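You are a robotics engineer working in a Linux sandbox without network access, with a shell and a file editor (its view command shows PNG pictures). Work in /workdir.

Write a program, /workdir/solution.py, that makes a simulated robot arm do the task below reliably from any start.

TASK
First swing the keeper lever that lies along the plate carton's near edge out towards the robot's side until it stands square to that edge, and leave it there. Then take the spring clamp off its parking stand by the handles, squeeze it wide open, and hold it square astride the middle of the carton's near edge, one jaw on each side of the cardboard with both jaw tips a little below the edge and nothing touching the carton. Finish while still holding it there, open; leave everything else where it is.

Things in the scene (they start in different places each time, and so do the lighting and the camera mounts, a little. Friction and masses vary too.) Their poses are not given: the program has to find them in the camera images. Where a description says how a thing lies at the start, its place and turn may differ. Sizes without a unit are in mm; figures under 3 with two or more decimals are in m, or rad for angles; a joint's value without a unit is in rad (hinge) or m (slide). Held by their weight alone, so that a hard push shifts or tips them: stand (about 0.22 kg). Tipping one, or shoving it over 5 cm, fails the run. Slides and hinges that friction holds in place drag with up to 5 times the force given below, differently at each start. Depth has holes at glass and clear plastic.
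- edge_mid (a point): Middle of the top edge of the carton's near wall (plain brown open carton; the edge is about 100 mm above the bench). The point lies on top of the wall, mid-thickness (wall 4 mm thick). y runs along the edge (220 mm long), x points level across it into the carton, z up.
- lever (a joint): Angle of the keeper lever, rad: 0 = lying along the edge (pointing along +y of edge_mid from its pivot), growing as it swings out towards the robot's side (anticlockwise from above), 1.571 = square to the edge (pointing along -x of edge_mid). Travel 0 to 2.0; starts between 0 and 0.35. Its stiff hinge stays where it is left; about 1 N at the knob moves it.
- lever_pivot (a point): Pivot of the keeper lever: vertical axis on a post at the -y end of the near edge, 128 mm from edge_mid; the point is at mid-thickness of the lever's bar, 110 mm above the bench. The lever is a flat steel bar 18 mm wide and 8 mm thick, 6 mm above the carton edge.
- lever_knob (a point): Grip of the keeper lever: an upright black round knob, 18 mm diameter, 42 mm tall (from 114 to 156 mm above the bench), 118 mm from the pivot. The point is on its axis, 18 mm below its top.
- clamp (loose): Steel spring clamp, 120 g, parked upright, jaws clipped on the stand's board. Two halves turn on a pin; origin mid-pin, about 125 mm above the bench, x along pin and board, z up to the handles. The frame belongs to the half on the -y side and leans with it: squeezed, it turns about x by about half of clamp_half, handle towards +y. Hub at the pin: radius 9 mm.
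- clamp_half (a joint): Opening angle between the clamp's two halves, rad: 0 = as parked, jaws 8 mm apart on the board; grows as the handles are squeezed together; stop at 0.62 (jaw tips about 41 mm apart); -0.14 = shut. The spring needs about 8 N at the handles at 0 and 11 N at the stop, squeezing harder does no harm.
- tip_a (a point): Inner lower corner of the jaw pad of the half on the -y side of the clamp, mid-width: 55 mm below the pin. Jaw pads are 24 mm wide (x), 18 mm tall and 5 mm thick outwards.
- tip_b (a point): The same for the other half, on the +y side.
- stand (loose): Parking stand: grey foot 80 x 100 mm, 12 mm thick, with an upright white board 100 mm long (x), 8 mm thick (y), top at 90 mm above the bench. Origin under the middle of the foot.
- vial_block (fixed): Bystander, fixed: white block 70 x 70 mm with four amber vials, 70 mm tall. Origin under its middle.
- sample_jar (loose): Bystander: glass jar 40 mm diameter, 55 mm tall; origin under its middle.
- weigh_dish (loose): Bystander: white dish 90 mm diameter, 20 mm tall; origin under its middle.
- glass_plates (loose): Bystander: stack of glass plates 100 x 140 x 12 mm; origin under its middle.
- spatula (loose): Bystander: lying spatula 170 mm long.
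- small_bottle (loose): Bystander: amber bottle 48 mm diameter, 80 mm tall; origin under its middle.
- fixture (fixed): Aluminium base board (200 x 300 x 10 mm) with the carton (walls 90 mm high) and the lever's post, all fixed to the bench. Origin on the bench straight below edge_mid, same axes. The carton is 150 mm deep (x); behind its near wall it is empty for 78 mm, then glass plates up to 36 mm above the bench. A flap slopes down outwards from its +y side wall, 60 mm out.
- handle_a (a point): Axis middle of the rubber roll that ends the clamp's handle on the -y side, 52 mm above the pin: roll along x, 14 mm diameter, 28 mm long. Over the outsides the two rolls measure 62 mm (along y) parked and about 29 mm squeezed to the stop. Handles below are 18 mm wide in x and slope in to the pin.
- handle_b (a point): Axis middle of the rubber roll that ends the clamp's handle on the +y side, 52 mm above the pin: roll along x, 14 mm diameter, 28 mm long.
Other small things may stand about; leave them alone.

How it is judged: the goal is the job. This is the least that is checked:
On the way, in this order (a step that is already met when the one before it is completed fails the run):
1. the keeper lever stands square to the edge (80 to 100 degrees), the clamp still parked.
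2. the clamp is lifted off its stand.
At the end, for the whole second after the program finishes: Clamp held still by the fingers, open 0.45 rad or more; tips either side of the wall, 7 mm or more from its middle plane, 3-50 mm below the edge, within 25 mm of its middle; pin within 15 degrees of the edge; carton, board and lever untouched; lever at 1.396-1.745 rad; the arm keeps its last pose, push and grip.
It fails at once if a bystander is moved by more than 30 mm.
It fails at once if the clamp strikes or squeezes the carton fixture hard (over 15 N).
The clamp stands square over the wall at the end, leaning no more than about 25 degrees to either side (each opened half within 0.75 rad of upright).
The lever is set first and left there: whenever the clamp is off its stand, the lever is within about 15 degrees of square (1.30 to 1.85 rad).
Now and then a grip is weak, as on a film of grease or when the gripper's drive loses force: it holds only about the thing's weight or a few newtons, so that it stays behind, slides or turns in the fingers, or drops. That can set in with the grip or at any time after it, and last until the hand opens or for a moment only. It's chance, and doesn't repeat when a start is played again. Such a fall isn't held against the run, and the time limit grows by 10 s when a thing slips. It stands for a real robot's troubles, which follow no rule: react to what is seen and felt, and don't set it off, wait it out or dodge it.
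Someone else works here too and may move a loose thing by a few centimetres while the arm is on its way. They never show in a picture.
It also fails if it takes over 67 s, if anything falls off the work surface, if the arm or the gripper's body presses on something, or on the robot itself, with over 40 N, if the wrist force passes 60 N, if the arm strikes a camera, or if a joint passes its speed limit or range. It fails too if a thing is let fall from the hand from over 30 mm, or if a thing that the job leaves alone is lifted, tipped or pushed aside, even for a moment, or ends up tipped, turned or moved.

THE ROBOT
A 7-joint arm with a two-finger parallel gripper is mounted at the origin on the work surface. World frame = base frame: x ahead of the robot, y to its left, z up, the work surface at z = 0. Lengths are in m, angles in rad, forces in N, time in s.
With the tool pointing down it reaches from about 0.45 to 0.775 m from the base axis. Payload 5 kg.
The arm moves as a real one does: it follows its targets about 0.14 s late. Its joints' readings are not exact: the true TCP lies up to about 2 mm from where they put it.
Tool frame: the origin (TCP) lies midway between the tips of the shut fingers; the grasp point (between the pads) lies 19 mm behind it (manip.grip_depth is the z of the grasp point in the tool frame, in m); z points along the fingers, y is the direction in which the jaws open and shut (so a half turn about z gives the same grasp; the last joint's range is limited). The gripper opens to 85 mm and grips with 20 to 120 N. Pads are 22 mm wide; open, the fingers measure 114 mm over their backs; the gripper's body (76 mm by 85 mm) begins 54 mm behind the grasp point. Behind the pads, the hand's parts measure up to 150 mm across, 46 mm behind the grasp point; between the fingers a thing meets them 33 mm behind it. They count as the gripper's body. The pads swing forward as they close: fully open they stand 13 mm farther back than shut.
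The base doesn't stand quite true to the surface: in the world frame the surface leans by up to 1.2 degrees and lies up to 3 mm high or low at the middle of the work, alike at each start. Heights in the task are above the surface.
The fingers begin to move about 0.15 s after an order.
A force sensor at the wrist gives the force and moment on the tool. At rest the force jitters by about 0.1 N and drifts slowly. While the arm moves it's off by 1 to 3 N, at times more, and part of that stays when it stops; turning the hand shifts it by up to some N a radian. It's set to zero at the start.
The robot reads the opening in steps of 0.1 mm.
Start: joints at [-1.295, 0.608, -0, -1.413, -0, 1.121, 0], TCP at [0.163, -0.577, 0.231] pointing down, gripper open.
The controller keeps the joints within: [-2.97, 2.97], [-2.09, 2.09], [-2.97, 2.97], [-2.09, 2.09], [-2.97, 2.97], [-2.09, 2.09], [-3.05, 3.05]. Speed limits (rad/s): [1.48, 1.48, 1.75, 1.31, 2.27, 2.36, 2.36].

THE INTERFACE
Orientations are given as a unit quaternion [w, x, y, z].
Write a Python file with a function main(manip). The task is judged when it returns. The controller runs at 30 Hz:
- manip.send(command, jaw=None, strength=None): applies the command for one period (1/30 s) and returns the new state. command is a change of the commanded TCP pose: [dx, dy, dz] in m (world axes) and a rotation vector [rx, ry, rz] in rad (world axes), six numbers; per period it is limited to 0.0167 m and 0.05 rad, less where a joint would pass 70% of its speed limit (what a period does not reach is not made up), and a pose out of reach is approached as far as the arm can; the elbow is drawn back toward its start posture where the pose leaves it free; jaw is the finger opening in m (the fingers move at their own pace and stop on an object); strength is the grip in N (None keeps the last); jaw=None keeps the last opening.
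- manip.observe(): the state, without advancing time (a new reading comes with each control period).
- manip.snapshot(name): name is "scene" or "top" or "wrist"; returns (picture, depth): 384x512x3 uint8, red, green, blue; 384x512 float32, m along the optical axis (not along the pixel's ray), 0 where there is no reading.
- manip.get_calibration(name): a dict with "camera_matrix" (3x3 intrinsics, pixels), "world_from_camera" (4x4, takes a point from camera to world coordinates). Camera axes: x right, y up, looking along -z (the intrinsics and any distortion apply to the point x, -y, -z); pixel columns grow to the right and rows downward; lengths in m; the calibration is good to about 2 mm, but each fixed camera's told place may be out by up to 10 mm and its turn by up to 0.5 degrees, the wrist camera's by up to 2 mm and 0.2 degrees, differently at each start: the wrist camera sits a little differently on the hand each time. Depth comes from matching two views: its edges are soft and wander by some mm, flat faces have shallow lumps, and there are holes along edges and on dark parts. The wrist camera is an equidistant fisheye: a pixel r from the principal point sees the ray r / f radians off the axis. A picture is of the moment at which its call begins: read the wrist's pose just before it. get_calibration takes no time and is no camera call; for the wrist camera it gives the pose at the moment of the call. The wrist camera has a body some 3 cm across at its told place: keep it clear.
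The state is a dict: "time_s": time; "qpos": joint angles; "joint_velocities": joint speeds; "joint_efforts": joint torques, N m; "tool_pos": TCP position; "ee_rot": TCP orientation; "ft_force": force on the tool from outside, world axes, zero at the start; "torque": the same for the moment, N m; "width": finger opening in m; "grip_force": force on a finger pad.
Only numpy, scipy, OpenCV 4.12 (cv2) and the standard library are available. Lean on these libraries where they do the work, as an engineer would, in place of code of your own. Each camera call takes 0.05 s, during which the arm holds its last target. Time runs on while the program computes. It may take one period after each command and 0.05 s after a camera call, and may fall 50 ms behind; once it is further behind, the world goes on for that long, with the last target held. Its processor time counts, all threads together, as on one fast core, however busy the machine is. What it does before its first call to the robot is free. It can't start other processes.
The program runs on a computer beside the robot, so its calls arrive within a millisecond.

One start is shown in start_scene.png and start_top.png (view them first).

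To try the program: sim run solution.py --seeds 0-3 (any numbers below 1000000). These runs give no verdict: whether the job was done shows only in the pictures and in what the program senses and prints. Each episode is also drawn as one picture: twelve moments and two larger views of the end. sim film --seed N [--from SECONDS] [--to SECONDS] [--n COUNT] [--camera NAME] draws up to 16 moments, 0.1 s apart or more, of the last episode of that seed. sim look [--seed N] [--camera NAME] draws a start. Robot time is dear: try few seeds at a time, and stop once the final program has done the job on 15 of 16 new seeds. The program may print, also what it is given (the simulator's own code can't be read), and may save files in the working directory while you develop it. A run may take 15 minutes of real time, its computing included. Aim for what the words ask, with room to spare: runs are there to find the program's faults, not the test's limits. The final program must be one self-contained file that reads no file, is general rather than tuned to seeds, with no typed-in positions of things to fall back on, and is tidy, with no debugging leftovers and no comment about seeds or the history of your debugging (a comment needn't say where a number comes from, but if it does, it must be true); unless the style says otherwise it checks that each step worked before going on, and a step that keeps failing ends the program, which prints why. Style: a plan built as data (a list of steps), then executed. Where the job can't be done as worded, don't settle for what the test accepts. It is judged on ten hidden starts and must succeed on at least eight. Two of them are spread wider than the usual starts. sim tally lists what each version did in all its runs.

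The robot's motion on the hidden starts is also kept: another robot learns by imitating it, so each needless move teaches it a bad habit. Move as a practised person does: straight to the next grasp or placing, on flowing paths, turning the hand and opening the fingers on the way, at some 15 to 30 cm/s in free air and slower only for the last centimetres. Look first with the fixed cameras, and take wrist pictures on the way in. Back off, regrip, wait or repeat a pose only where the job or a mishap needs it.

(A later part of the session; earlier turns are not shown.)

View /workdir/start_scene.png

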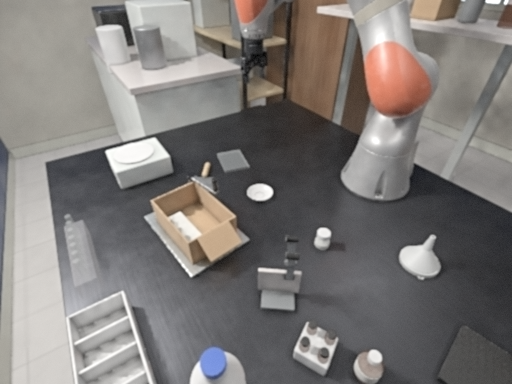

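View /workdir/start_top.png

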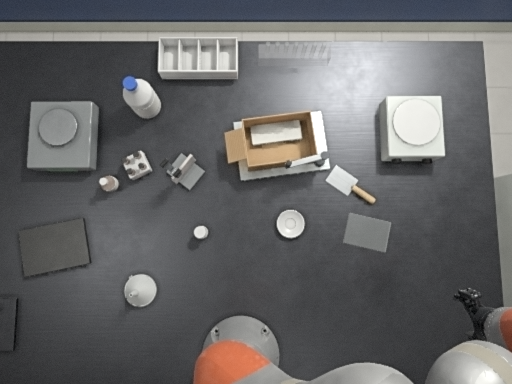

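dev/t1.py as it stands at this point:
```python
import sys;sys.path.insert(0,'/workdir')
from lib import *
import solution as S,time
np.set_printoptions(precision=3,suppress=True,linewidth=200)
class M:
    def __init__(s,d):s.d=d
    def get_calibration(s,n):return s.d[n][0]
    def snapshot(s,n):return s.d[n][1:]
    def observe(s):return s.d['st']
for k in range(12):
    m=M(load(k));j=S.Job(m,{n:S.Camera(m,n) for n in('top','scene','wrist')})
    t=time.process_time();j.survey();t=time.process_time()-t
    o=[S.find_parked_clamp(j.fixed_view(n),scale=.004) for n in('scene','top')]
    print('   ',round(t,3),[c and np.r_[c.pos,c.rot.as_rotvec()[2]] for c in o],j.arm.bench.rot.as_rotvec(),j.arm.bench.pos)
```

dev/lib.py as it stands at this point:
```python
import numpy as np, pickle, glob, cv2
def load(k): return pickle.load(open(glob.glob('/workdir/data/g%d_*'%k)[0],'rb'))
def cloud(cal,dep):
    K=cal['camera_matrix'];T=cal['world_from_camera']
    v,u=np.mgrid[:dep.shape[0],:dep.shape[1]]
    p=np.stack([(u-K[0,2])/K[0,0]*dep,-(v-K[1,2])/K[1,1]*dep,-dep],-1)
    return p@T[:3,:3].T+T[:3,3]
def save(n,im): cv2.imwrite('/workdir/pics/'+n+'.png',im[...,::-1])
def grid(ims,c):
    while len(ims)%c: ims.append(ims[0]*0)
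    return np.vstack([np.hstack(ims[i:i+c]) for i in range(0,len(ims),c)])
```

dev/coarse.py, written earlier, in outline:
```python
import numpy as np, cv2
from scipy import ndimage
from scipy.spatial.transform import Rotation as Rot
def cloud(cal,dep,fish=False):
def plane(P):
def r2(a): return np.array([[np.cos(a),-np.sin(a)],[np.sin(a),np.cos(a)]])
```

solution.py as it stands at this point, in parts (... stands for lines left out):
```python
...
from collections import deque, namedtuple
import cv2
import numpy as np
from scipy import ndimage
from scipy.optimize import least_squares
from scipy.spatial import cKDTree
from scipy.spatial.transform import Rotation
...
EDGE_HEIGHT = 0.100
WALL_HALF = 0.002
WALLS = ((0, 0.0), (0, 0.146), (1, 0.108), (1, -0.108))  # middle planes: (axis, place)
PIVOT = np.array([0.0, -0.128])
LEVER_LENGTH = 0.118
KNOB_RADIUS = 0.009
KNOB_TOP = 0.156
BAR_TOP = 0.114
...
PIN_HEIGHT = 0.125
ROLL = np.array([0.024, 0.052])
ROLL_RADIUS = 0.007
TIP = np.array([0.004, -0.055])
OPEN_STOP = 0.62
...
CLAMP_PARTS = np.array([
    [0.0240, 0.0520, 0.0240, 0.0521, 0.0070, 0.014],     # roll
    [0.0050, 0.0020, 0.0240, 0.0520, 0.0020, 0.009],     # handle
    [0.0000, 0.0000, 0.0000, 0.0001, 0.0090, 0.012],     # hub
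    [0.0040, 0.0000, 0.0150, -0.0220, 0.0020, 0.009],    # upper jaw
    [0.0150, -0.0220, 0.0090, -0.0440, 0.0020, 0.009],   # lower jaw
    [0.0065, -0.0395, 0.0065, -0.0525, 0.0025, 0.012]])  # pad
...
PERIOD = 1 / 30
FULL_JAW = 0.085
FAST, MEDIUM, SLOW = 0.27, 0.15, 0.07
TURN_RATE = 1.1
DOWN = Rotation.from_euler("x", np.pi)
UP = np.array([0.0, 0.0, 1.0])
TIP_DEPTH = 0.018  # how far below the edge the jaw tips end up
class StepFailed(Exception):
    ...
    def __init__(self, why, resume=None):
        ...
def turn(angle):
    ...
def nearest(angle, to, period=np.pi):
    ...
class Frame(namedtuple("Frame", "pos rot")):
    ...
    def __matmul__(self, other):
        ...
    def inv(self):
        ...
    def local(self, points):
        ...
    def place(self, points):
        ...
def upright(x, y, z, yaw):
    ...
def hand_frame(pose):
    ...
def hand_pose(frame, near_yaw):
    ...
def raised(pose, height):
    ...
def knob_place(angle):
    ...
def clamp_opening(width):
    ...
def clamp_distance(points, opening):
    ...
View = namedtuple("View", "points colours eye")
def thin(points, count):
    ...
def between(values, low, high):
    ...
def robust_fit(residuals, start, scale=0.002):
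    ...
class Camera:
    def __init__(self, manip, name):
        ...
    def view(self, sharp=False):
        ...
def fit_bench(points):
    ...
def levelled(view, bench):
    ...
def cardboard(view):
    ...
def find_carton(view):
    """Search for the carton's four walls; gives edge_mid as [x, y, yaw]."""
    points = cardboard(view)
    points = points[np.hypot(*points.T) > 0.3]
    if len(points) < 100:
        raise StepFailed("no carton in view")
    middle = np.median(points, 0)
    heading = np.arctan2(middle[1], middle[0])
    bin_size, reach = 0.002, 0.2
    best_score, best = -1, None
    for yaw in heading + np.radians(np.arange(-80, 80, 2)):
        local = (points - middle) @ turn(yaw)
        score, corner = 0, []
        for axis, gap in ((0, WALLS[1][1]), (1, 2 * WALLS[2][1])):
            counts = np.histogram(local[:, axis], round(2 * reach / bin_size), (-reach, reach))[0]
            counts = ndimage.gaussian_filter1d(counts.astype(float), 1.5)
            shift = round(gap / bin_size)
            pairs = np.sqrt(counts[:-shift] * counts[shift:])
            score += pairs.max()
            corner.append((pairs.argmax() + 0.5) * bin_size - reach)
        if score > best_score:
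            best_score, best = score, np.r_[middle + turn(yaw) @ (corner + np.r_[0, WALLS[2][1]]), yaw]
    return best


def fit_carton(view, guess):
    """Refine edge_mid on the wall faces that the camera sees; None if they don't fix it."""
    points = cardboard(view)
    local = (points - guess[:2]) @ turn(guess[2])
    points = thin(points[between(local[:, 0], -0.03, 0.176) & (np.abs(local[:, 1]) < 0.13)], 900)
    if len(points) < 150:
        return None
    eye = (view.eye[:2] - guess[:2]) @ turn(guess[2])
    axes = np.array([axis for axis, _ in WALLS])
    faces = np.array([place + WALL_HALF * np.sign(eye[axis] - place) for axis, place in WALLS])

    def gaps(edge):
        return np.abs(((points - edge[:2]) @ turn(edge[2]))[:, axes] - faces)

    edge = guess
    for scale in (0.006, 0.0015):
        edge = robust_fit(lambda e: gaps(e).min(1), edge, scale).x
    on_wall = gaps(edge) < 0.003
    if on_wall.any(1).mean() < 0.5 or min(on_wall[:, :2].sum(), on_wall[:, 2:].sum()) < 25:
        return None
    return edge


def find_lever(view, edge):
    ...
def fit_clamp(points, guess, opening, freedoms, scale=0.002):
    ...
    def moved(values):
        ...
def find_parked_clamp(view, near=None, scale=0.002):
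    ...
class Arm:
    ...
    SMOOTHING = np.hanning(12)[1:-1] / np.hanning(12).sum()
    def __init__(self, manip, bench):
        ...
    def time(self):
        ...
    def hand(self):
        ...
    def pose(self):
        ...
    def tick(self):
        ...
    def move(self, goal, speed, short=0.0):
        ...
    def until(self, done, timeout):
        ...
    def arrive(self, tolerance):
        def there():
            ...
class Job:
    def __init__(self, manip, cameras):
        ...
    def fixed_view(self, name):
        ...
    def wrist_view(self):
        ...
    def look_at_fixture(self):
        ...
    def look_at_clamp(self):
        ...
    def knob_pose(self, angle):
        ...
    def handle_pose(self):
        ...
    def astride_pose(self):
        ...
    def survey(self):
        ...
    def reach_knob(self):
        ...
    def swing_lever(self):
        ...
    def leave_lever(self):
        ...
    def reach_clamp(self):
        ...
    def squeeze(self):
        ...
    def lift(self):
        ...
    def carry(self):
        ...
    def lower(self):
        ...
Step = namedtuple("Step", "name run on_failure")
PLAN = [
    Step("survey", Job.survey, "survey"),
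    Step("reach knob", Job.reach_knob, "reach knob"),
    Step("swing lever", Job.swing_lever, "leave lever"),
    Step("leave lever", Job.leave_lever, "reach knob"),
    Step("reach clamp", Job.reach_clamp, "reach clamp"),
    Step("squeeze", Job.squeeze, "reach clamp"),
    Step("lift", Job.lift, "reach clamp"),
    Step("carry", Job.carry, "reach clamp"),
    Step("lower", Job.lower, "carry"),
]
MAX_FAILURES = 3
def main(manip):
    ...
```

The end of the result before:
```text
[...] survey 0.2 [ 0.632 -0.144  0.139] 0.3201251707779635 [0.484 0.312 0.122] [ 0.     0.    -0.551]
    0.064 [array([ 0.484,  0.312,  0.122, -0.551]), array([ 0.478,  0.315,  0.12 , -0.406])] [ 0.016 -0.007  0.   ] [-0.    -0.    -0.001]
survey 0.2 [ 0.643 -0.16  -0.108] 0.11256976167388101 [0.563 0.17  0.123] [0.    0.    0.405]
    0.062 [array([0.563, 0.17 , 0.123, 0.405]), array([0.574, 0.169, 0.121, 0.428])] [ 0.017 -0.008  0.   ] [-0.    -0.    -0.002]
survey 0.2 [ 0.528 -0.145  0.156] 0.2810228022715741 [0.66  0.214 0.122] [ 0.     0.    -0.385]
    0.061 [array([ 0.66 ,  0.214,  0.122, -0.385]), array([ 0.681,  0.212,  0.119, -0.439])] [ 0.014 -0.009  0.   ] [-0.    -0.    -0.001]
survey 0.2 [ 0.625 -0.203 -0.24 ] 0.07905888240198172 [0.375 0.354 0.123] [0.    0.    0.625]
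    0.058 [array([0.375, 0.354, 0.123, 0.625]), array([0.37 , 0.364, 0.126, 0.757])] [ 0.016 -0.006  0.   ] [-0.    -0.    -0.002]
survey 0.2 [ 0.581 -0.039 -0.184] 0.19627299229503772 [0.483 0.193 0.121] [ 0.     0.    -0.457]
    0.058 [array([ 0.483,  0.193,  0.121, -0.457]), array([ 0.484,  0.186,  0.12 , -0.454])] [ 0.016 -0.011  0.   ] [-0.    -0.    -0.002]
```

```bash
cd /workdir; python3 - <<'E'
s=open('solution.py').read()
a=s.index("    bin_size, reach = 0.002");b=s.index("def fit_carton")
s=s[:a]+'''    bin_size, reach = 0.002, 0.2
    depth, length = WALLS[1][1], 2 * WALLS[2][1]

    def wall_pair(values, gap):
        counts = np.histogram(values, round(2 * reach / bin_size), (-reach, reach))[0]
        counts = ndimage.gaussian_filter1d(counts.astype(float), 1.5)
        shift = round(gap / bin_size)
        pairs = np.sqrt(counts[:-shift] * counts[shift:])
        return pairs.max(), (pairs.argmax() + 0.5) * bin_size - reach

    def score(yaw):
        local = (points - middle) @ turn(yaw)
        return wall_pair(local[:, 0], depth)[0] + wall_pair(local[:, 1], length)[0]

    yaw = max(heading + np.radians(np.arange(-80, 80, 2)), key=score)
    local = (points - middle) @ turn(yaw)
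    near = wall_pair(local[:, 0], depth)[1]
    long_walls = np.abs(np.abs(local[:, 0] - near - depth / 2) - depth / 2) < 0.006
    centre = np.percentile(local[long_walls, 1], (1, 99)).mean()
    return np.r_[middle + turn(yaw) @ (near, centre), yaw]


'''+s[b:]
open('solution.py','w').write(s)
E
export OMP_NUM_THREADS=1 OPENBLAS_NUM_THREADS=1; cd dev; python3 t1.py | grep survey; cd ..
cat > dev/run.sh <<'E'
cd /workdir; cat solution.py dev/rec_tail.py $2 > dev/rec.py; sim run dev/rec.py --seeds $1
E
bash dev/run.sh 0-1
```

```text
survey 0.2 [ 0.562 -0.029 -0.245] 0.27035985949959884 [0.377 0.365 0.123] [0.    0.    0.493]
survey 0.2 [ 0.576 -0.119 -0.245] 0.23834491029735438 [0.437 0.35  0.123] [0.    0.    0.147]
survey 0.2 [ 0.53  -0.132  0.227] 0.09798659731917314 [0.534 0.153 0.122] [0.    0.    0.027]
survey 0.2 [ 0.563 -0.135  0.041] 0.05366897807770053 [0.407 0.292 0.123] [0.   0.   0.27]
survey 0.2 [ 0.583 -0.19  -0.198] 0.18028292298052012 [0.535 0.298 0.122] [ 0.     0.    -0.513]
survey 0.2 [ 0.682 -0.002 -0.048] 0.3640811351652137 [0.559 0.326 0.123] [0.    0.    0.055]
survey 0.2 [ 0.566 -0.004 -0.094] 0.04578467838321832 [0.351 0.361 0.124] [ 0.     0.    -0.413]
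survey 0.2 [ 0.632 -0.145  0.139] 0.3163864314212578 [0.484 0.312 0.122] [ 0.     0.    -0.551]
survey 0.2 [ 0.642 -0.162 -0.108] 0.1118599516514101 [0.563 0.17  0.123] [0.    0.    0.405]
survey 0.2 [ 0.528 -0.145  0.156] 0.27874080597580747 [0.66  0.214 0.122] [ 0.     0.    -0.385]
survey 0.2 [ 0.625 -0.201 -0.24 ] 0.07874114100853917 [0.375 0.354 0.123] [0.    0.    0.625]
survey 0.2 [ 0.582 -0.037 -0.184] 0.20038776402864567 [0.483 0.193 0.121] [ 0.     0.    -0.457]
seed 0: ran (14.78 s, 0.12 s of it while the program computed)
  peaks (forces smoothed over 0.04 s; joint_speed as a share of its limit): {'wrist_N': 8.04, 'joint_speed': 0.49}
  printed:
    survey 0.2 [ 0.5619 -0.024  -0.2726] 0.2936846871361688 [0.3773 0.3647 0.1237] [0.     0.     0.5151]
    survey 0.2 0.085375 [0. 0. 0. 0. 0. 0.]
    fixture 2.5667 [ 0.5552 -0.0272 -0.2359] 0.30617660381886297 -0.003914493615240081
    fixture 3.1167 [ 0.5555 -0.0286 -0.2347] 0.28826748527976004 -0.004663863125578822
    reach knob 3.9 0.03425 [-0.     -0.      0.0005  0.0002  0.     -0.0001]
    swing lever 5.5333 0.021 [-0.0003  0.0004 -0.0001 -0.0044 -0.0003  0.0006]
    fixture 6.0333 [ 0.5525 -0.0297 -0.2374] 1.5525863647658724 -0.0036796331620326476
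    leave lever 6.0333 0.07087500000000001 [-0.0001  0.     -0.0011  0.0001  0.     -0.    ]
    clamp 7.8167 (array([0.3835, 0.3639, 0.1229]), array([0.    , 0.    , 0.5753])) -0.005436328324220918
    clamp 8.5 (array([0.3855, 0.3638, 0.1237]), array([0.    , 0.    , 0.5099])) -0.006974007501944238
    reach clamp 9.35 0.085 [-0.     -0.      0.0004  0.0007 -0.0001 -0.0001]
    squeeze 9.9167 0.02525 [ 0.      0.      0.     -0.     -0.     -0.0001]
    lift 10.4167 0.02525 [ 0.      0.0001 -0.001   0.      0.0002 -0.0003]
    fixture 12.55 [ 0.5569 -0.03   -0.2333] -0.1025798308763593 -0.004298337889118242
    carry 12.55 0.02525 [-0.0004  0.0004  0.0005 -0.0001  0.0001 -0.0001]
    fixture 13.4333 [ 0.561  -0.0122 -0.2329] 0.05761955341171876 -0.005120293862418736
    lower 13.4333 0.02525 [ 0.     -0.      0.0002  0.     -0.0002 -0.    ]
    Done.
    REC 353872
seed 1: ran (14.13 s, 0.13 s of it while the program computed)
  peaks (forces smoothed over 0.04 s; joint_speed as a share of its limit): {'wrist_N': 4.94, 'joint_speed': 0.48}
  printed:
    survey 0.2 [ 0.5298 -0.1301  0.209 ] 0.08953905012549054 [0.5337 0.1524 0.1215] [0.    0.    0.007]
    survey 0.2 0.085375 [0. 0. 0. 0. 0. 0.]
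    fixture 2.2333 [ 0.5393 -0.142   0.233 ] 0.14252893238692815 -0.002434810213345192
    fixture 2.7833 [ 0.5392 -0.1423  0.231 ] 0.1220836200299269 -0.0029665932551777054
    reach knob 3.5667 0.03425 [-0.0001 -0.      0.0005  0.0003  0.     -0.0001]
    swing lever 5.3333 0.021 [ 0.0001  0.0003  0.0001 -0.0045 -0.0004 -0.0006]
    fixture 5.8333 [ 0.5339 -0.1435  0.2307] 1.556303105729997 -0.0018321366654818973
    leave lever 5.8333 0.07087500000000001 [ 0.0001 -0.     -0.001   0.     -0.0002 -0.0003]
    clamp 7.4833 (array([0.5288, 0.1527, 0.1239]), array([0.    , 0.    , 0.0406])) -0.004105401071067128
    clamp 8.1 (array([0.5299, 0.1553, 0.1245]), array([0.    , 0.    , 0.0221])) -0.005016890856107695
    reach clamp 8.95 0.085 [-0.     -0.0001  0.0004  0.0002 -0.     -0.0001]
    squeeze 9.5167 0.025375 [ 0.      0.      0.     -0.      0.     -0.0001]
    lift 10.0167 0.02525 [ 0.0001  0.     -0.001   0.      0.0001 -0.0003]
    fixture 11.8167 [ 0.5397 -0.1424  0.232 ] 1.537538693691702 -0.0031593837146449504
    carry 11.8167 0.02525 [-0.0002  0.0004  0.0005  0.0014  0.      0.0001]
    fixture 12.7 [ 0.5396 -0.1429  0.2295] 1.5310879122137662 -0.0031786263174425084
    lower 12.7 0.02525 [ 0.     -0.      0.0002  0.      0.0002 -0.0001]
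    Done.
    REC 331291
seed 0 drawn, picture: /workdir/pics/film_17_0.png
seed 1 drawn, picture: /workdir/pics/film_17_1.png
2 run
```

View /workdir/pics/film_17_0.png

```bash
cd /workdir/dev; cat > v6.py <<'E'
from lib import *
import coarse as C,sys
np.set_printoptions(precision=3,suppress=True,linewidth=200)
log,pics=pickle.load(open('/workdir/data/r%s.pkl'%sys.argv[1],'rb'))
t0=float(sys.argv[2]);t1=float(sys.argv[3]);step=int(sys.argv[4])
ims=[]
for n,s,c,i,dp in pics:
    if not t0<s['time_s']<t1:continue
    W=C.cloud(c,dp,n=='wrist');z=W[...,2]
    h=cv2.applyColorMap(np.clip((z)/.25*255,0,255).astype('u1'),cv2.COLORMAP_TURBO)[...,::-1].copy();h[dp==0]=0
    R=C.Rot.from_quat(np.roll(s['ee_rot'],-1));L=R.inv().apply(W[dp>0]-s['tool_pos']);L=L[np.all(abs(L-[0,0,.04])<[.06,.06,.09],1)]
    im=np.zeros((384,512,3),'u1')
    for ax,o in((1,128),(0,384)):im[(100+L[:,2]*2000).astype(int),(o+L[:,ax]*2000).astype(int)]=255
    i=i.copy();cv2.putText(i,'%.2f'%s['time_s'],(5,20),0,.7,(255,0,0),2)
    ims+=[i,h,im]
if ims:save('d',grid(ims[:18],3))
for c,j,f,s in log[::step]:
    if t0<s['time_s']<t1:print('%.2f'%s['time_s'],s['tool_pos'],'w %.4f g %.1f'%(s['width'],s['grip_force']),s['ft_force'].round(1),s['torque'].round(2))
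E
python3 v6.py 353872 3 14 3 > /tmp/o; python3 v6.py 353872 8 14 300; cat /tmp/o
```

View /workdir/pics/d.png

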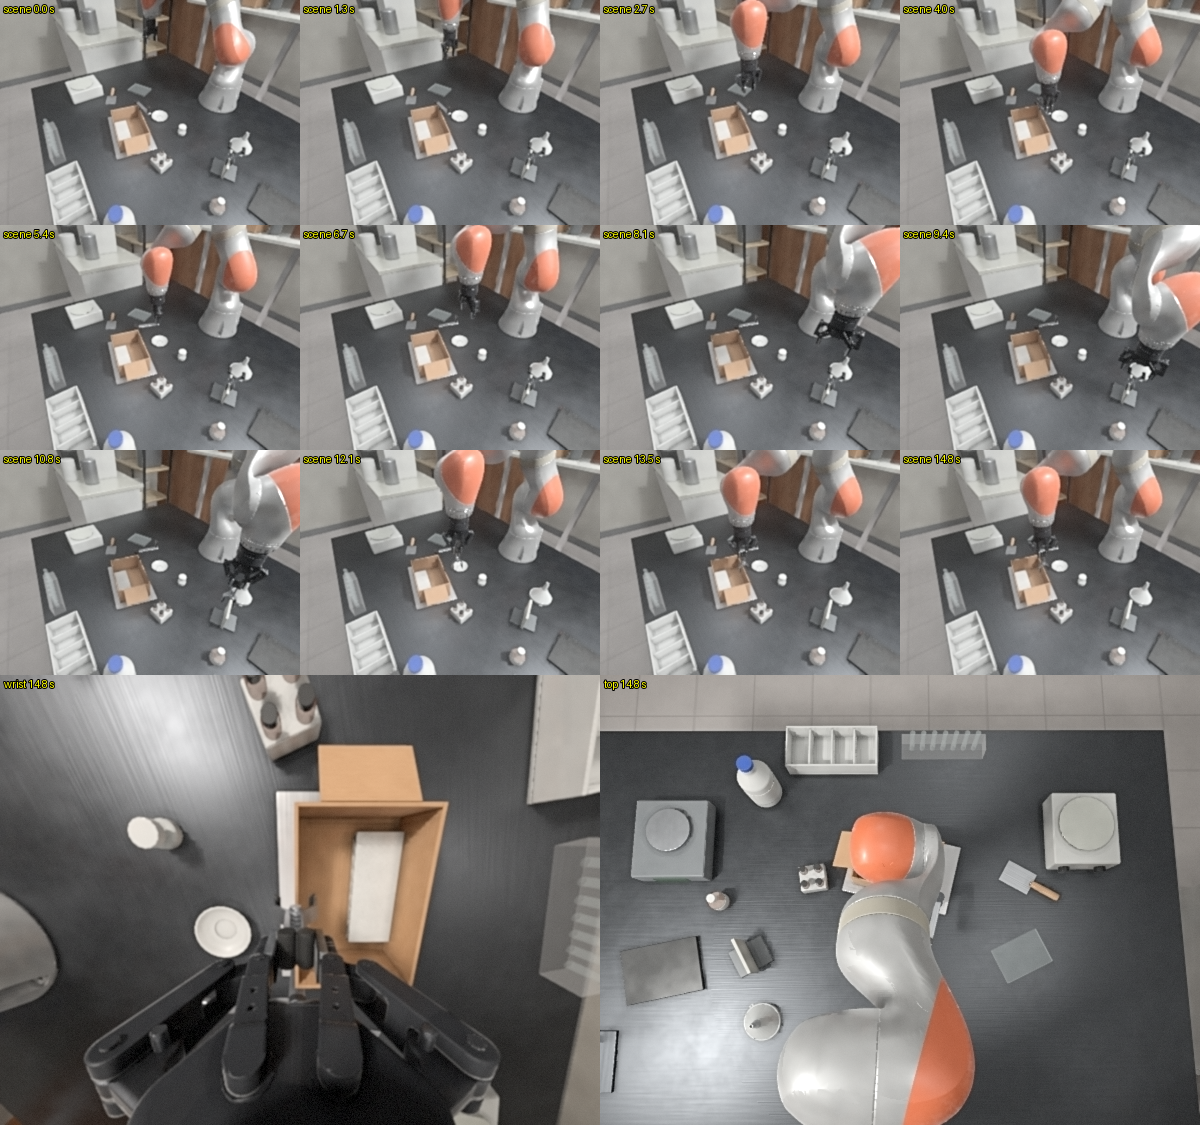

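```text
10.60 [0.383 0.36  0.209] w 0.0253 g 60.5 [-0.3 -0.3 -1.6] [0.   0.07 0.01]
3.08 [ 0.514 -0.041  0.182] w 0.0500 g 0.0 [0.8 1.5 0.1] [ 0.    0.01 -0.  ]
3.23 [ 0.514 -0.038  0.17 ] w 0.0500 g 0.0 [ 0.3 -0.2 -0.6] [-0.02  0.01 -0.  ]
3.33 [ 0.515 -0.037  0.165] w 0.0500 g 0.0 [ 0.3 -0.2 -0.2] [-0.02  0.02 -0.01]
3.43 [ 0.515 -0.037  0.158] w 0.0500 g 0.0 [-0.1  0.2  0.6] [-0.02  0.02 -0.  ]
3.53 [ 0.516 -0.037  0.152] w 0.0500 g 0.0 [ 0.6  0.3 -0.8] [-0.    0.02  0.  ]
3.63 [ 0.516 -0.037  0.145] w 0.0500 g 0.0 [-0.6 -0.2 -1.1] [-0.01  0.01 -0.  ]
3.73 [ 0.517 -0.037  0.138] w 0.0500 g 0.0 [ 0.1  0.  -0.1] [-0.01  0.02  0.  ]
3.83 [ 0.517 -0.037  0.132] w 0.0441 g 0.0 [ 0.4 -0.3 -0.2] [-0.01  0.01 -0.01]
3.93 [ 0.518 -0.037  0.129] w 0.0293 g 0.0 [-0.3  0.3 -1.2] [-0.01  0.02 -0.  ]
4.03 [ 0.518 -0.037  0.127] w 0.0210 g 0.0 [-0.   0.4  0.2] [-0.01  0.    0.  ]
4.13 [ 0.516 -0.038  0.127] w 0.0210 g 2.6 [ 6.4 -0.7  3. ] [ 0.13 -1.06 -0.01]
4.23 [ 0.511 -0.038  0.127] w 0.0210 g 2.8 [6.  2.5 4.9] [ 0.63 -1.08  0.01]
4.33 [ 0.501 -0.04   0.126] w 0.0210 g 2.8 [4.5 4.7 3.9] [ 0.88 -0.97  0.03]
4.43 [ 0.49  -0.043  0.126] w 0.0210 g 2.8 [3.5 5.5 3.4] [ 1.   -0.87  0.03]
4.53 [ 0.479 -0.047  0.126] w 0.0210 g 2.8 [4.4 6.9 2.7] [ 1.07 -0.77  0.04]
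4.63 [ 0.469 -0.052  0.126] w 0.0210 g 2.8 [4.2 6.1 3.5] [ 1.09 -0.68  0.04]
4.73 [ 0.459 -0.058  0.125] w 0.0210 g 2.8 [3.5 5.  5.1] [ 1.09 -0.6   0.03]
4.83 [ 0.449 -0.065  0.125] w 0.0210 g 2.8 [2.4 5.5 3.9] [ 1.09 -0.53  0.04]
4.93 [ 0.441 -0.073  0.125] w 0.0210 g 2.8 [3.  6.6 5.4] [ 1.08 -0.48  0.03]
5.03 [ 0.433 -0.082  0.125] w 0.0210 g 2.7 [2.1 5.1 4.2] [ 1.07 -0.44  0.02]
5.13 [ 0.426 -0.091  0.124] w 0.0210 g 2.7 [0.1 4.6 2.6] [ 1.02 -0.48 -0.01]
5.23 [ 0.42  -0.101  0.124] w 0.0210 g 2.7 [2.5 3.5 4. ] [ 0.97 -0.54 -0.01]
5.33 [ 0.415 -0.111  0.124] w 0.0210 g 2.6 [2.5 4.  3.1] [ 0.89 -0.58 -0.03]
5.43 [ 0.412 -0.121  0.124] w 0.0210 g 2.4 [3.9 2.8 1.6] [ 0.64 -0.91 -0.07]
5.53 [ 0.41  -0.126  0.124] w 0.0210 g 2.3 [4.4 2.5 0.7] [ 0.62 -0.93 -0.08]
5.63 [ 0.409 -0.128  0.124] w 0.0210 g 2.3 [ 3.7  3.6 -0.8] [ 0.64 -0.91 -0.07]
5.73 [ 0.408 -0.129  0.125] w 0.0269 g 0.0 [ 0.  -0.7 -0.1] [-0.04 -0.    0.  ]
5.83 [ 0.408 -0.129  0.131] w 0.0418 g 0.0 [-0.2 -0.7 -1.4] [-0.04 -0.01  0.01]
5.93 [ 0.408 -0.129  0.142] w 0.0566 g 0.0 [0.6 0.4 0.4] [-0.03  0.   -0.01]
6.03 [ 0.408 -0.13   0.156] w 0.0709 g 0.0 [-0.2 -0.1  0.1] [-0.03 -0.    0.01]
6.18 [ 0.408 -0.13   0.173] w 0.0850 g 0.0 [-0.9 -0.5  0. ] [-0.04 -0.    0.  ]
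6.28 [ 0.408 -0.128  0.185] w 0.0850 g 0.0 [-1.8 -2.1  0.5] [-0.12 -0.01  0.  ]
6.38 [ 0.407 -0.117  0.194] w 0.0850 g 0.0 [-0.5 -2.9  1. ] [-0.15 -0.02  0.01]
6.48 [ 0.406 -0.097  0.2  ] w 0.0850 g 0.0 [-1.8 -1.8  0.1] [-0.08 -0.01  0.01]
6.58 [ 0.404 -0.073  0.203] w 0.0850 g 0.0 [-1.7 -1.7 -0.2] [-0.05 -0.    0.  ]
6.68 [ 0.402 -0.047  0.206] w 0.0850 g 0.0 [ 1.7 -0.8  1.1] [-0.04 -0.    0.  ]
6.78 [ 0.401 -0.02   0.209] w 0.0850 g 0.0 [-1.1 -1.1 -0.5] [-0.03  0.   -0.  ]
6.88 [0.399 0.006 0.211] w 0.0850 g 0.0 [ 0.3 -0.4  2. ] [-0.02  0.    0.01]
6.98 [0.397 0.033 0.214] w 0.0850 g 0.0 [-0.1 -0.2  0.8] [-0.02  0.03  0.01]
7.08 [0.395 0.06  0.216] w 0.0850 g 0.0 [-0.3 -0.2  0.6] [-0.04  0.02  0.  ]
7.18 [0.393 0.086 0.219] w 0.0850 g 0.0 [-1.4  0.5  1.1] [-0.02  0.01 -0.  ]
7.28 [0.391 0.113 0.221] w 0.0850 g 0.0 [-0.4 -0.5 -0.6] [-0.03  0.02 -0.  ]
7.38 [0.39  0.14  0.224] w 0.0850 g 0.0 [-0.9  0.   0.6] [-0.04  0.02  0.01]
7.48 [0.388 0.167 0.226] w 0.0850 g 0.0 [-0.7  0.6 -0.2] [-0.03  0.03  0.01]
7.58 [0.386 0.194 0.229] w 0.0850 g 0.0 [ 0.7 -0.3 -0.8] [-0.03  0.02  0.01]
7.68 [0.384 0.22  0.231] w 0.0850 g 0.0 [-2.4 -0.5  0.3] [-0.04  0.03  0.  ]
7.78 [0.382 0.247 0.234] w 0.0850 g 0.0 [ 0.   0.6 -0.4] [-0.03  0.04 -0.  ]
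8.00 [0.379 0.289 0.238] w 0.0850 g 0.0 [-1.4 -2.7 -0.3] [-0.15  0.04  0.  ]
8.10 [0.378 0.304 0.239] w 0.0850 g 0.0 [-0.5 -1.3  1.2] [-0.08  0.03  0.02]
8.20 [0.378 0.324 0.237] w 0.0850 g 0.0 [-2.1  1.5  1.6] [0.04 0.06 0.01]
8.30 [0.378 0.339 0.231] w 0.0850 g 0.0 [ 0.  -0.1  0.7] [0.01 0.04 0.02]
8.40 [0.379 0.35  0.221] w 0.0850 g 0.0 [-0.5 -0.2  0.9] [0.02 0.03 0.01]
8.50 [0.38  0.356 0.212] w 0.0850 g 0.0 [-0.5  0.6 -0.2] [0.02 0.03 0.01]
8.65 [0.381 0.359 0.203] w 0.0850 g 0.0 [-0.6 -1.6 -0.3] [-0.03  0.04 -0.01]
8.75 [0.381 0.36  0.197] w 0.0850 g 0.0 [ 0.1 -0.2  0.3] [-0.02  0.04 -0.  ]
8.85 [0.381 0.36  0.191] w 0.0850 g 0.0 [-1.3 -0.1 -0.6] [-0.04  0.05  0.01]
8.95 [0.382 0.361 0.184] w 0.0850 g 0.0 [-2.  -1.1 -0.2] [-0.04  0.04  0.01]
9.05 [0.382 0.361 0.177] w 0.0850 g 0.0 [-1.3 -1.2  0.3] [-0.04  0.04  0.01]
9.15 [0.383 0.361 0.17 ] w 0.0850 g 0.0 [-0.1 -0.5  0.3] [-0.03  0.03  0.01]
9.25 [0.383 0.361 0.164] w 0.0850 g 0.0 [-0.5 -0.5 -0.2] [-0.04  0.05  0.01]
9.35 [0.384 0.361 0.159] w 0.0850 g 0.0 [-0.2 -0.5 -0.7] [-0.04  0.03  0.  ]
9.45 [0.384 0.361 0.157] w 0.0850 g 0.0 [-0.6 -0.4 -0.2] [-0.03  0.04  0.01]
9.55 [0.384 0.361 0.157] w 0.0794 g 0.0 [-0.5 -0.5 -0.1] [-0.03  0.04  0.01]
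9.65 [0.384 0.361 0.156] w 0.0659 g 1.1 [-1.8  0.1  1.8] [0.35 0.3  0.02]
9.75 [0.384 0.361 0.156] w 0.0511 g 9.2 [-0.8 -0.8 -1.3] [-0.04  0.04  0.  ]
9.85 [0.384 0.361 0.156] w 0.0356 g 10.4 [-0.4 -0.5 -1. ] [-0.04  0.05  0.02]
9.95 [0.384 0.361 0.156] w 0.0253 g 60.5 [-0.6 -0.5 -1. ] [-0.05  0.03  0.01]
10.05 [0.384 0.361 0.156] w 0.0253 g 60.5 [-0.7 -0.5 -1.8] [-0.05  0.05  0.  ]
10.15 [0.384 0.361 0.159] w 0.0253 g 60.5 [-0.5  0.3 -3.1] [-0.04  0.04  0.02]
10.25 [0.384 0.361 0.166] w 0.0253 g 60.5 [-1.9 -0.  -2.3] [-0.03  0.05  0.01]
10.35 [0.384 0.361 0.179] w 0.0253 g 60.5 [-0.6 -1.5 -2.4] [-0.05  0.05  0.  ]
10.50 [0.384 0.361 0.199] w 0.0253 g 60.5 [-0.3 -0.8  1.9] [-0.03  0.05  0.02]
10.60 [0.383 0.36  0.209] w 0.0253 g 60.5 [-0.3 -0.3 -1.6] [0.   0.07 0.01]
10.70 [0.385 0.356 0.22 ] w 0.0253 g 60.5 [-0.4  1.   1. ] [0.11 0.11 0.01]
10.80 [0.39  0.343 0.227] w 0.0253 g 60.5 [-2.8 -0.4  0.2] [0.08 0.09 0.01]
10.90 [0.399 0.322 0.229] w 0.0253 g 60.5 [ 0.3 -0.9 -1.2] [-0.01  0.07  0.  ]
11.00 [0.409 0.299 0.23 ] w 0.0253 g 60.5 [-0.3 -0.7 -1.8] [-0.02  0.06  0.01]
11.10 [0.419 0.275 0.231] w 0.0253 g 60.5 [-0.5 -1.9 -1.9] [-0.04  0.05  0.  ]
11.20 [0.43  0.25  0.231] w 0.0253 g 60.5 [-2.2  1.  -2.2] [-0.04  0.04  0.  ]
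11.30 [0.44  0.225 0.231] w 0.0253 g 60.5 [-1.5 -1.8 -0.3] [-0.02  0.03  0.01]
11.40 [0.451 0.201 0.231] w 0.0253 g 60.5 [-0.5 -1.4 -2.1] [-0.04  0.05  0.01]
11.50 [0.461 0.176 0.231] w 0.0253 g 60.5 [-0.6 -1.1 -4.4] [-0.03  0.04 -0.  ]
11.65 [0.474 0.145 0.23 ] w 0.0253 g 60.5 [-0.7  0.8  0.1] [0.06 0.09 0.01]
11.75 [0.483 0.125 0.23 ] w 0.0253 g 60.5 [-0.3 -1.7 -0.9] [0.   0.07 0.01]
11.85 [0.493 0.101 0.231] w 0.0253 g 60.5 [-1.4 -1.7 -0.2] [-0.04  0.04  0.02]
11.95 [0.503 0.076 0.231] w 0.0253 g 60.5 [ 1.7 -1.7 -2. ] [-0.05  0.04  0.  ]
12.05 [0.514 0.051 0.231] w 0.0253 g 60.5 [-0.5 -0.1 -2.8] [-0.04  0.05  0.  ]
12.15 [0.524 0.027 0.231] w 0.0253 g 60.5 [ 1.  -1.1 -1.6] [-0.04  0.04  0.01]
12.25 [0.535 0.002 0.231] w 0.0253 g 60.5 [ 0.2 -0.1 -1.2] [-0.1   0.01  0.01]
12.35 [ 0.543 -0.017  0.23 ] w 0.0253 g 60.5 [ 1.3 -2.1 -1.3] [-0.18 -0.03  0.02]
12.45 [ 0.547 -0.028  0.227] w 0.0253 g 60.5 [-1.1 -2.1  0.1] [-0.14 -0.01  0.  ]
12.55 [ 0.549 -0.031  0.221] w 0.0253 g 60.5 [-0.4 -0.5 -0.4] [-0.09  0.02 -0.  ]
12.70 [ 0.549 -0.033  0.213] w 0.0253 g 60.5 [-0.5 -1.4 -0.8] [-0.07  0.04  0.  ]
12.80 [ 0.55  -0.033  0.207] w 0.0253 g 60.5 [-0.9 -0.5 -0.9] [-0.05  0.03  0.01]
12.90 [ 0.55  -0.033  0.201] w 0.0253 g 60.5 [-0.7 -0.6 -1.5] [-0.04  0.05  0.  ]
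13.00 [ 0.551 -0.033  0.194] w 0.0253 g 60.5 [-0.3 -1.4 -1.1] [-0.05  0.03  0.01]
13.10 [ 0.553 -0.033  0.187] w 0.0253 g 60.5 [-0.2 -0.1 -1.7] [-0.05  0.03  0.  ]
13.20 [ 0.554 -0.033  0.181] w 0.0253 g 60.5 [-0.5 -0.7 -1.1] [-0.05  0.03  0.01]
13.30 [ 0.554 -0.033  0.176] w 0.0253 g 60.5 [ 0.1 -1.  -2.4] [-0.06  0.04  0.01]
13.40 [ 0.555 -0.033  0.174] w 0.0253 g 60.5 [-0.5 -0.7 -1.4] [-0.03  0.04  0.02]
```

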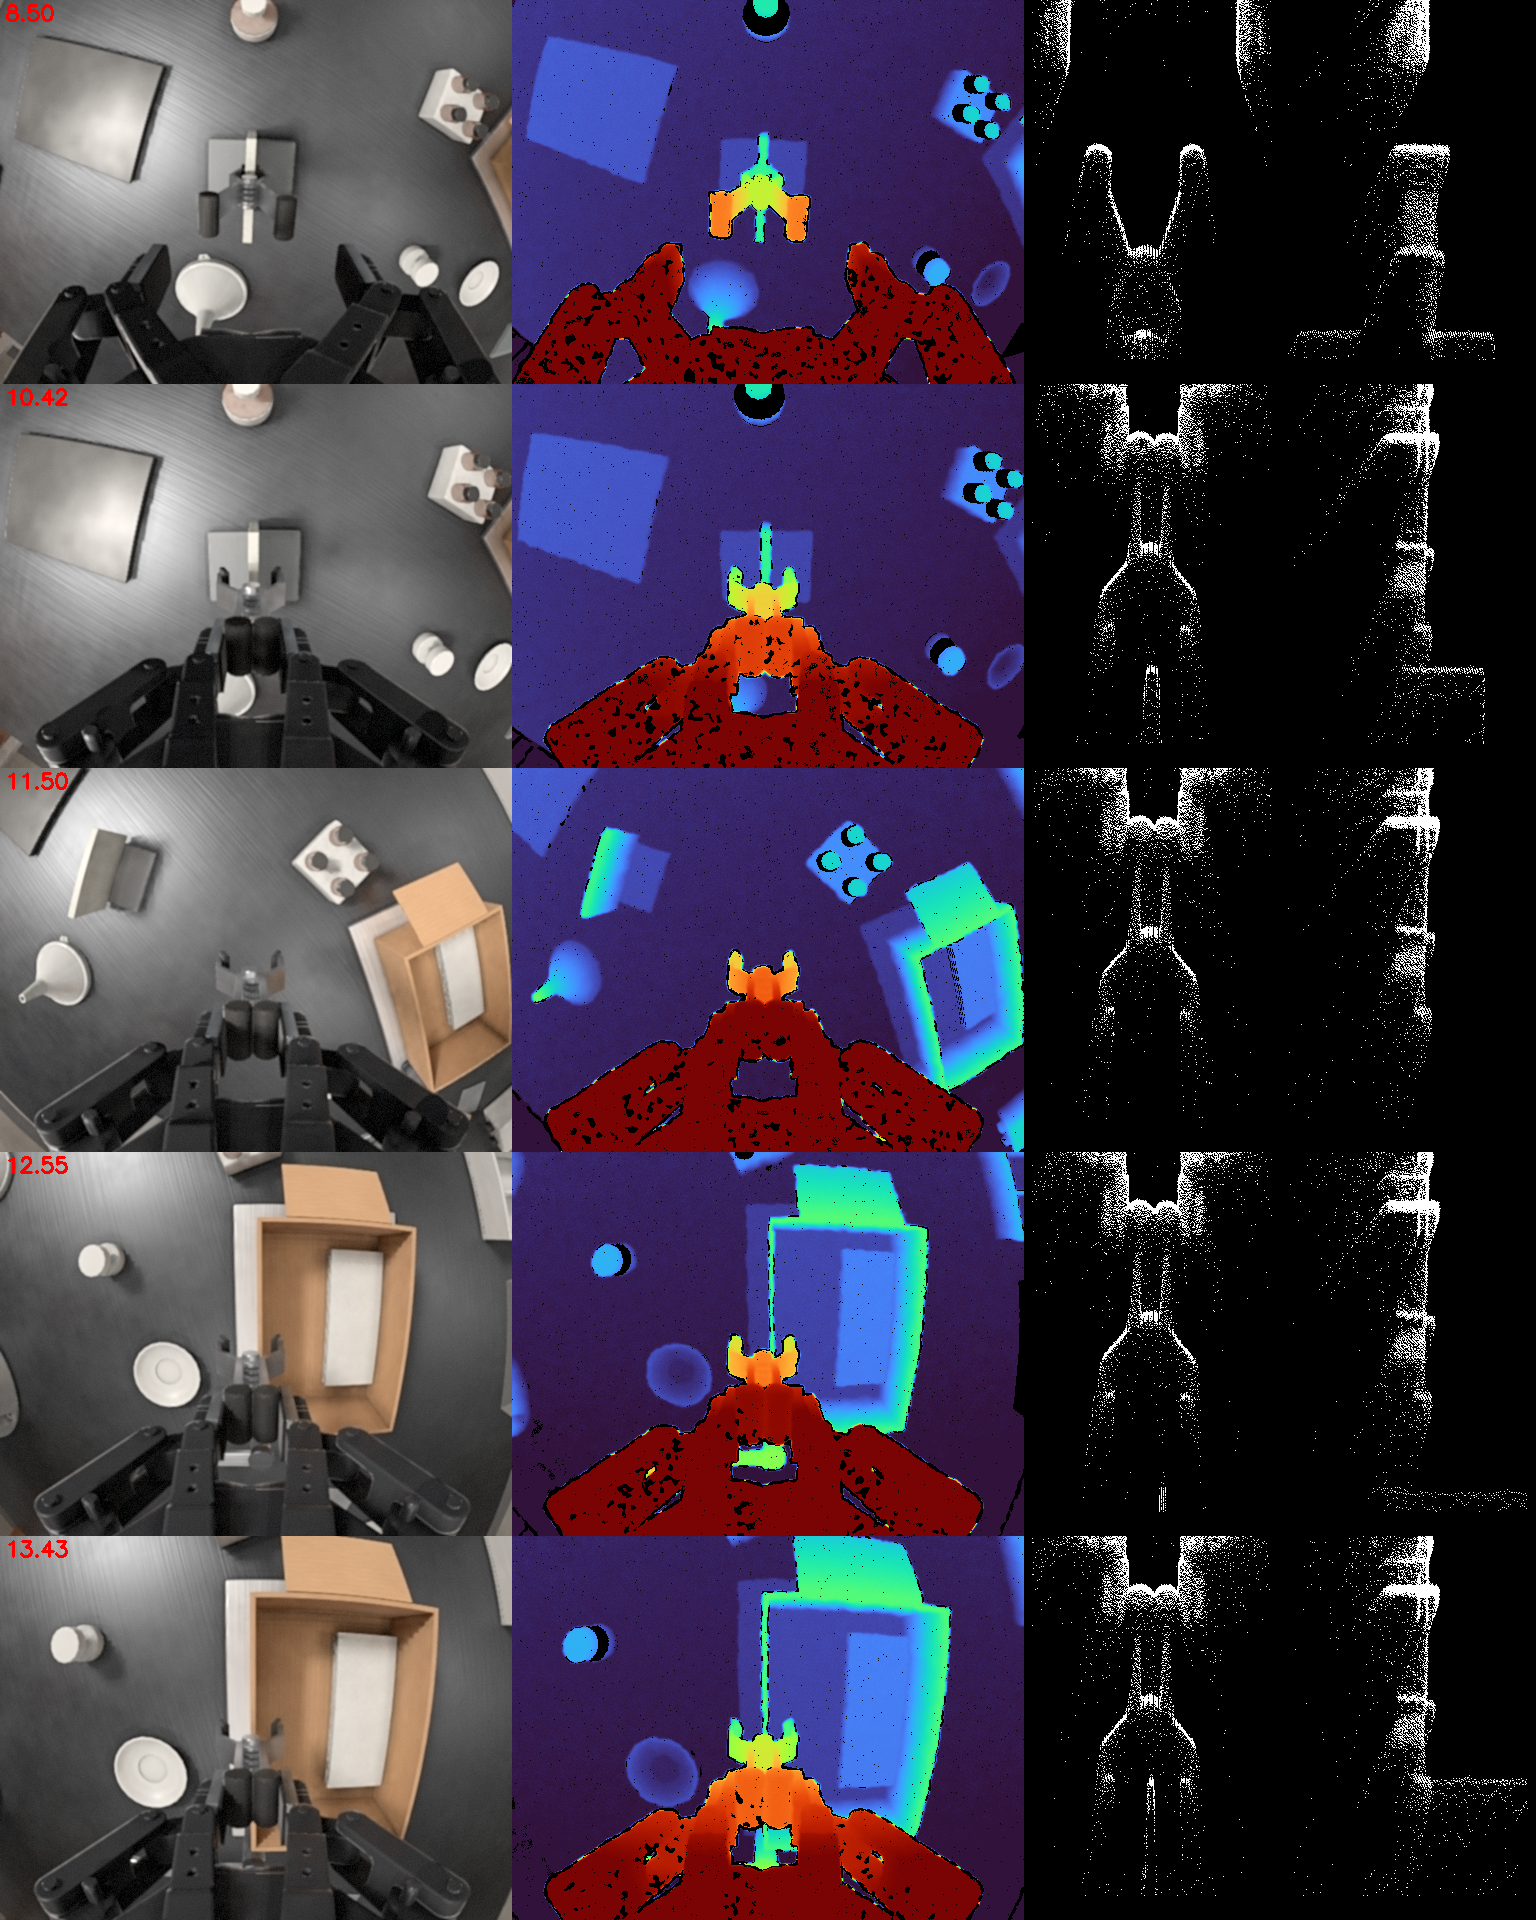

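```bash
cd /workdir/dev; cat > rp.py <<'E'
import sys;sys.path.insert(0,'/workdir')
from lib import *
import solution as S,time
np.set_printoptions(precision=4,suppress=True,linewidth=200)
class M:
    grip_depth=-.0187
    def __init__(s,pics):s.p=pics;s.i=0
    def get_calibration(s,n):return next(p for p in s.p[s.i:]+s.p if p[0]==n)[2]
    def snapshot(s,n):s.i+=1;assert s.p[s.i-1][0]==n;return s.p[s.i-1][3:]
    def observe(s):return s.p[min(s.i,len(s.p)-1)][1]
def start(k):
    log,pics=pickle.load(open('/workdir/data/r%s.pkl'%k,'rb'))
    m=M(pics);j=S.Job(m,{n:S.Camera(m,n) for n in('top','scene','wrist')});j.survey();return m,j,log
E
cat > t2.py <<'E'
from rp import *
ims=[]
for k in(353872,331291):
  m,j,log=start(k);e0=None
  while m.i<len(m.p):
    t=m.observe()['time_s'];v=j.wrist_view();e=S.fit_carton(v,j.edge if e0 is None else e0)
    if e0 is None:e0=e
    print(t,e,j.floor)
    L=(S.cardboard(v)-e0[:2])@S.turn(e0[2]);im=np.zeros((400,500,3),'u1');cv2.rectangle(im,(34,350-292),(466,350),(200,0,0))
    L=L[np.all(abs(L-[.075,0])<[.099,.124],1)];im[(350-L[:,0]*2000).astype(int),(250-L[:,1]*2000).astype(int)]=255
    cv2.putText(im,'%.2f'%t,(200,200),0,.7,(255,255,0),2)
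    if not 7<t<10.5:ims.append(im)
save('d',grid(ims,4))
E
python3 t2.py
```

View /workdir/pics/d.png

```text
survey 2.5667 [ 0.5619 -0.024  -0.2726] 0.2936846871361688 [0.3773 0.3647 0.1237] [0.     0.     0.5151]
2.5667 [ 0.5552 -0.0272 -0.2359] -0.003914493615240081
3.1167 [ 0.5555 -0.0286 -0.2347] -0.004663863125578822
6.0333 [ 0.5525 -0.0297 -0.2374] -0.0036796331620326476
7.8167 [ 0.5573 -0.0142 -0.2346] -0.005436328324220918
8.5 None -0.006974007501944238
10.4167 None -0.007417855361512198
11.5 [ 0.5558 -0.028  -0.2331] -0.005748934337962531
12.55 [ 0.5569 -0.03   -0.233 ] -0.004298337889118242
13.4333 [ 0.5613 -0.0111 -0.2332] -0.005120293862418736
survey 2.2333 [ 0.5298 -0.1301  0.209 ] 0.08953905012549054 [0.5337 0.1524 0.1215] [0.    0.    0.007]
2.2333 [ 0.5393 -0.142   0.233 ] -0.002434810213345192
2.7833 [ 0.5392 -0.1423  0.231 ] -0.0029665932551777054
5.8333 [ 0.5339 -0.1435  0.2307] -0.0018321366654818973
7.4833 [ 0.5361 -0.1429  0.2298] -0.004105401071067128
8.1 [ 0.5324 -0.1259  0.2317] -0.005016890856107695
10.0167 [ 0.5323 -0.1255  0.2248] -0.005380632538265807
10.7 [ 0.5364 -0.1427  0.2305] -0.004849038634726452
11.8167 [ 0.5397 -0.1424  0.232 ] -0.0031593837146449504
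12.7 [ 0.5396 -0.1429  0.2295] -0.0031786263174425084
```

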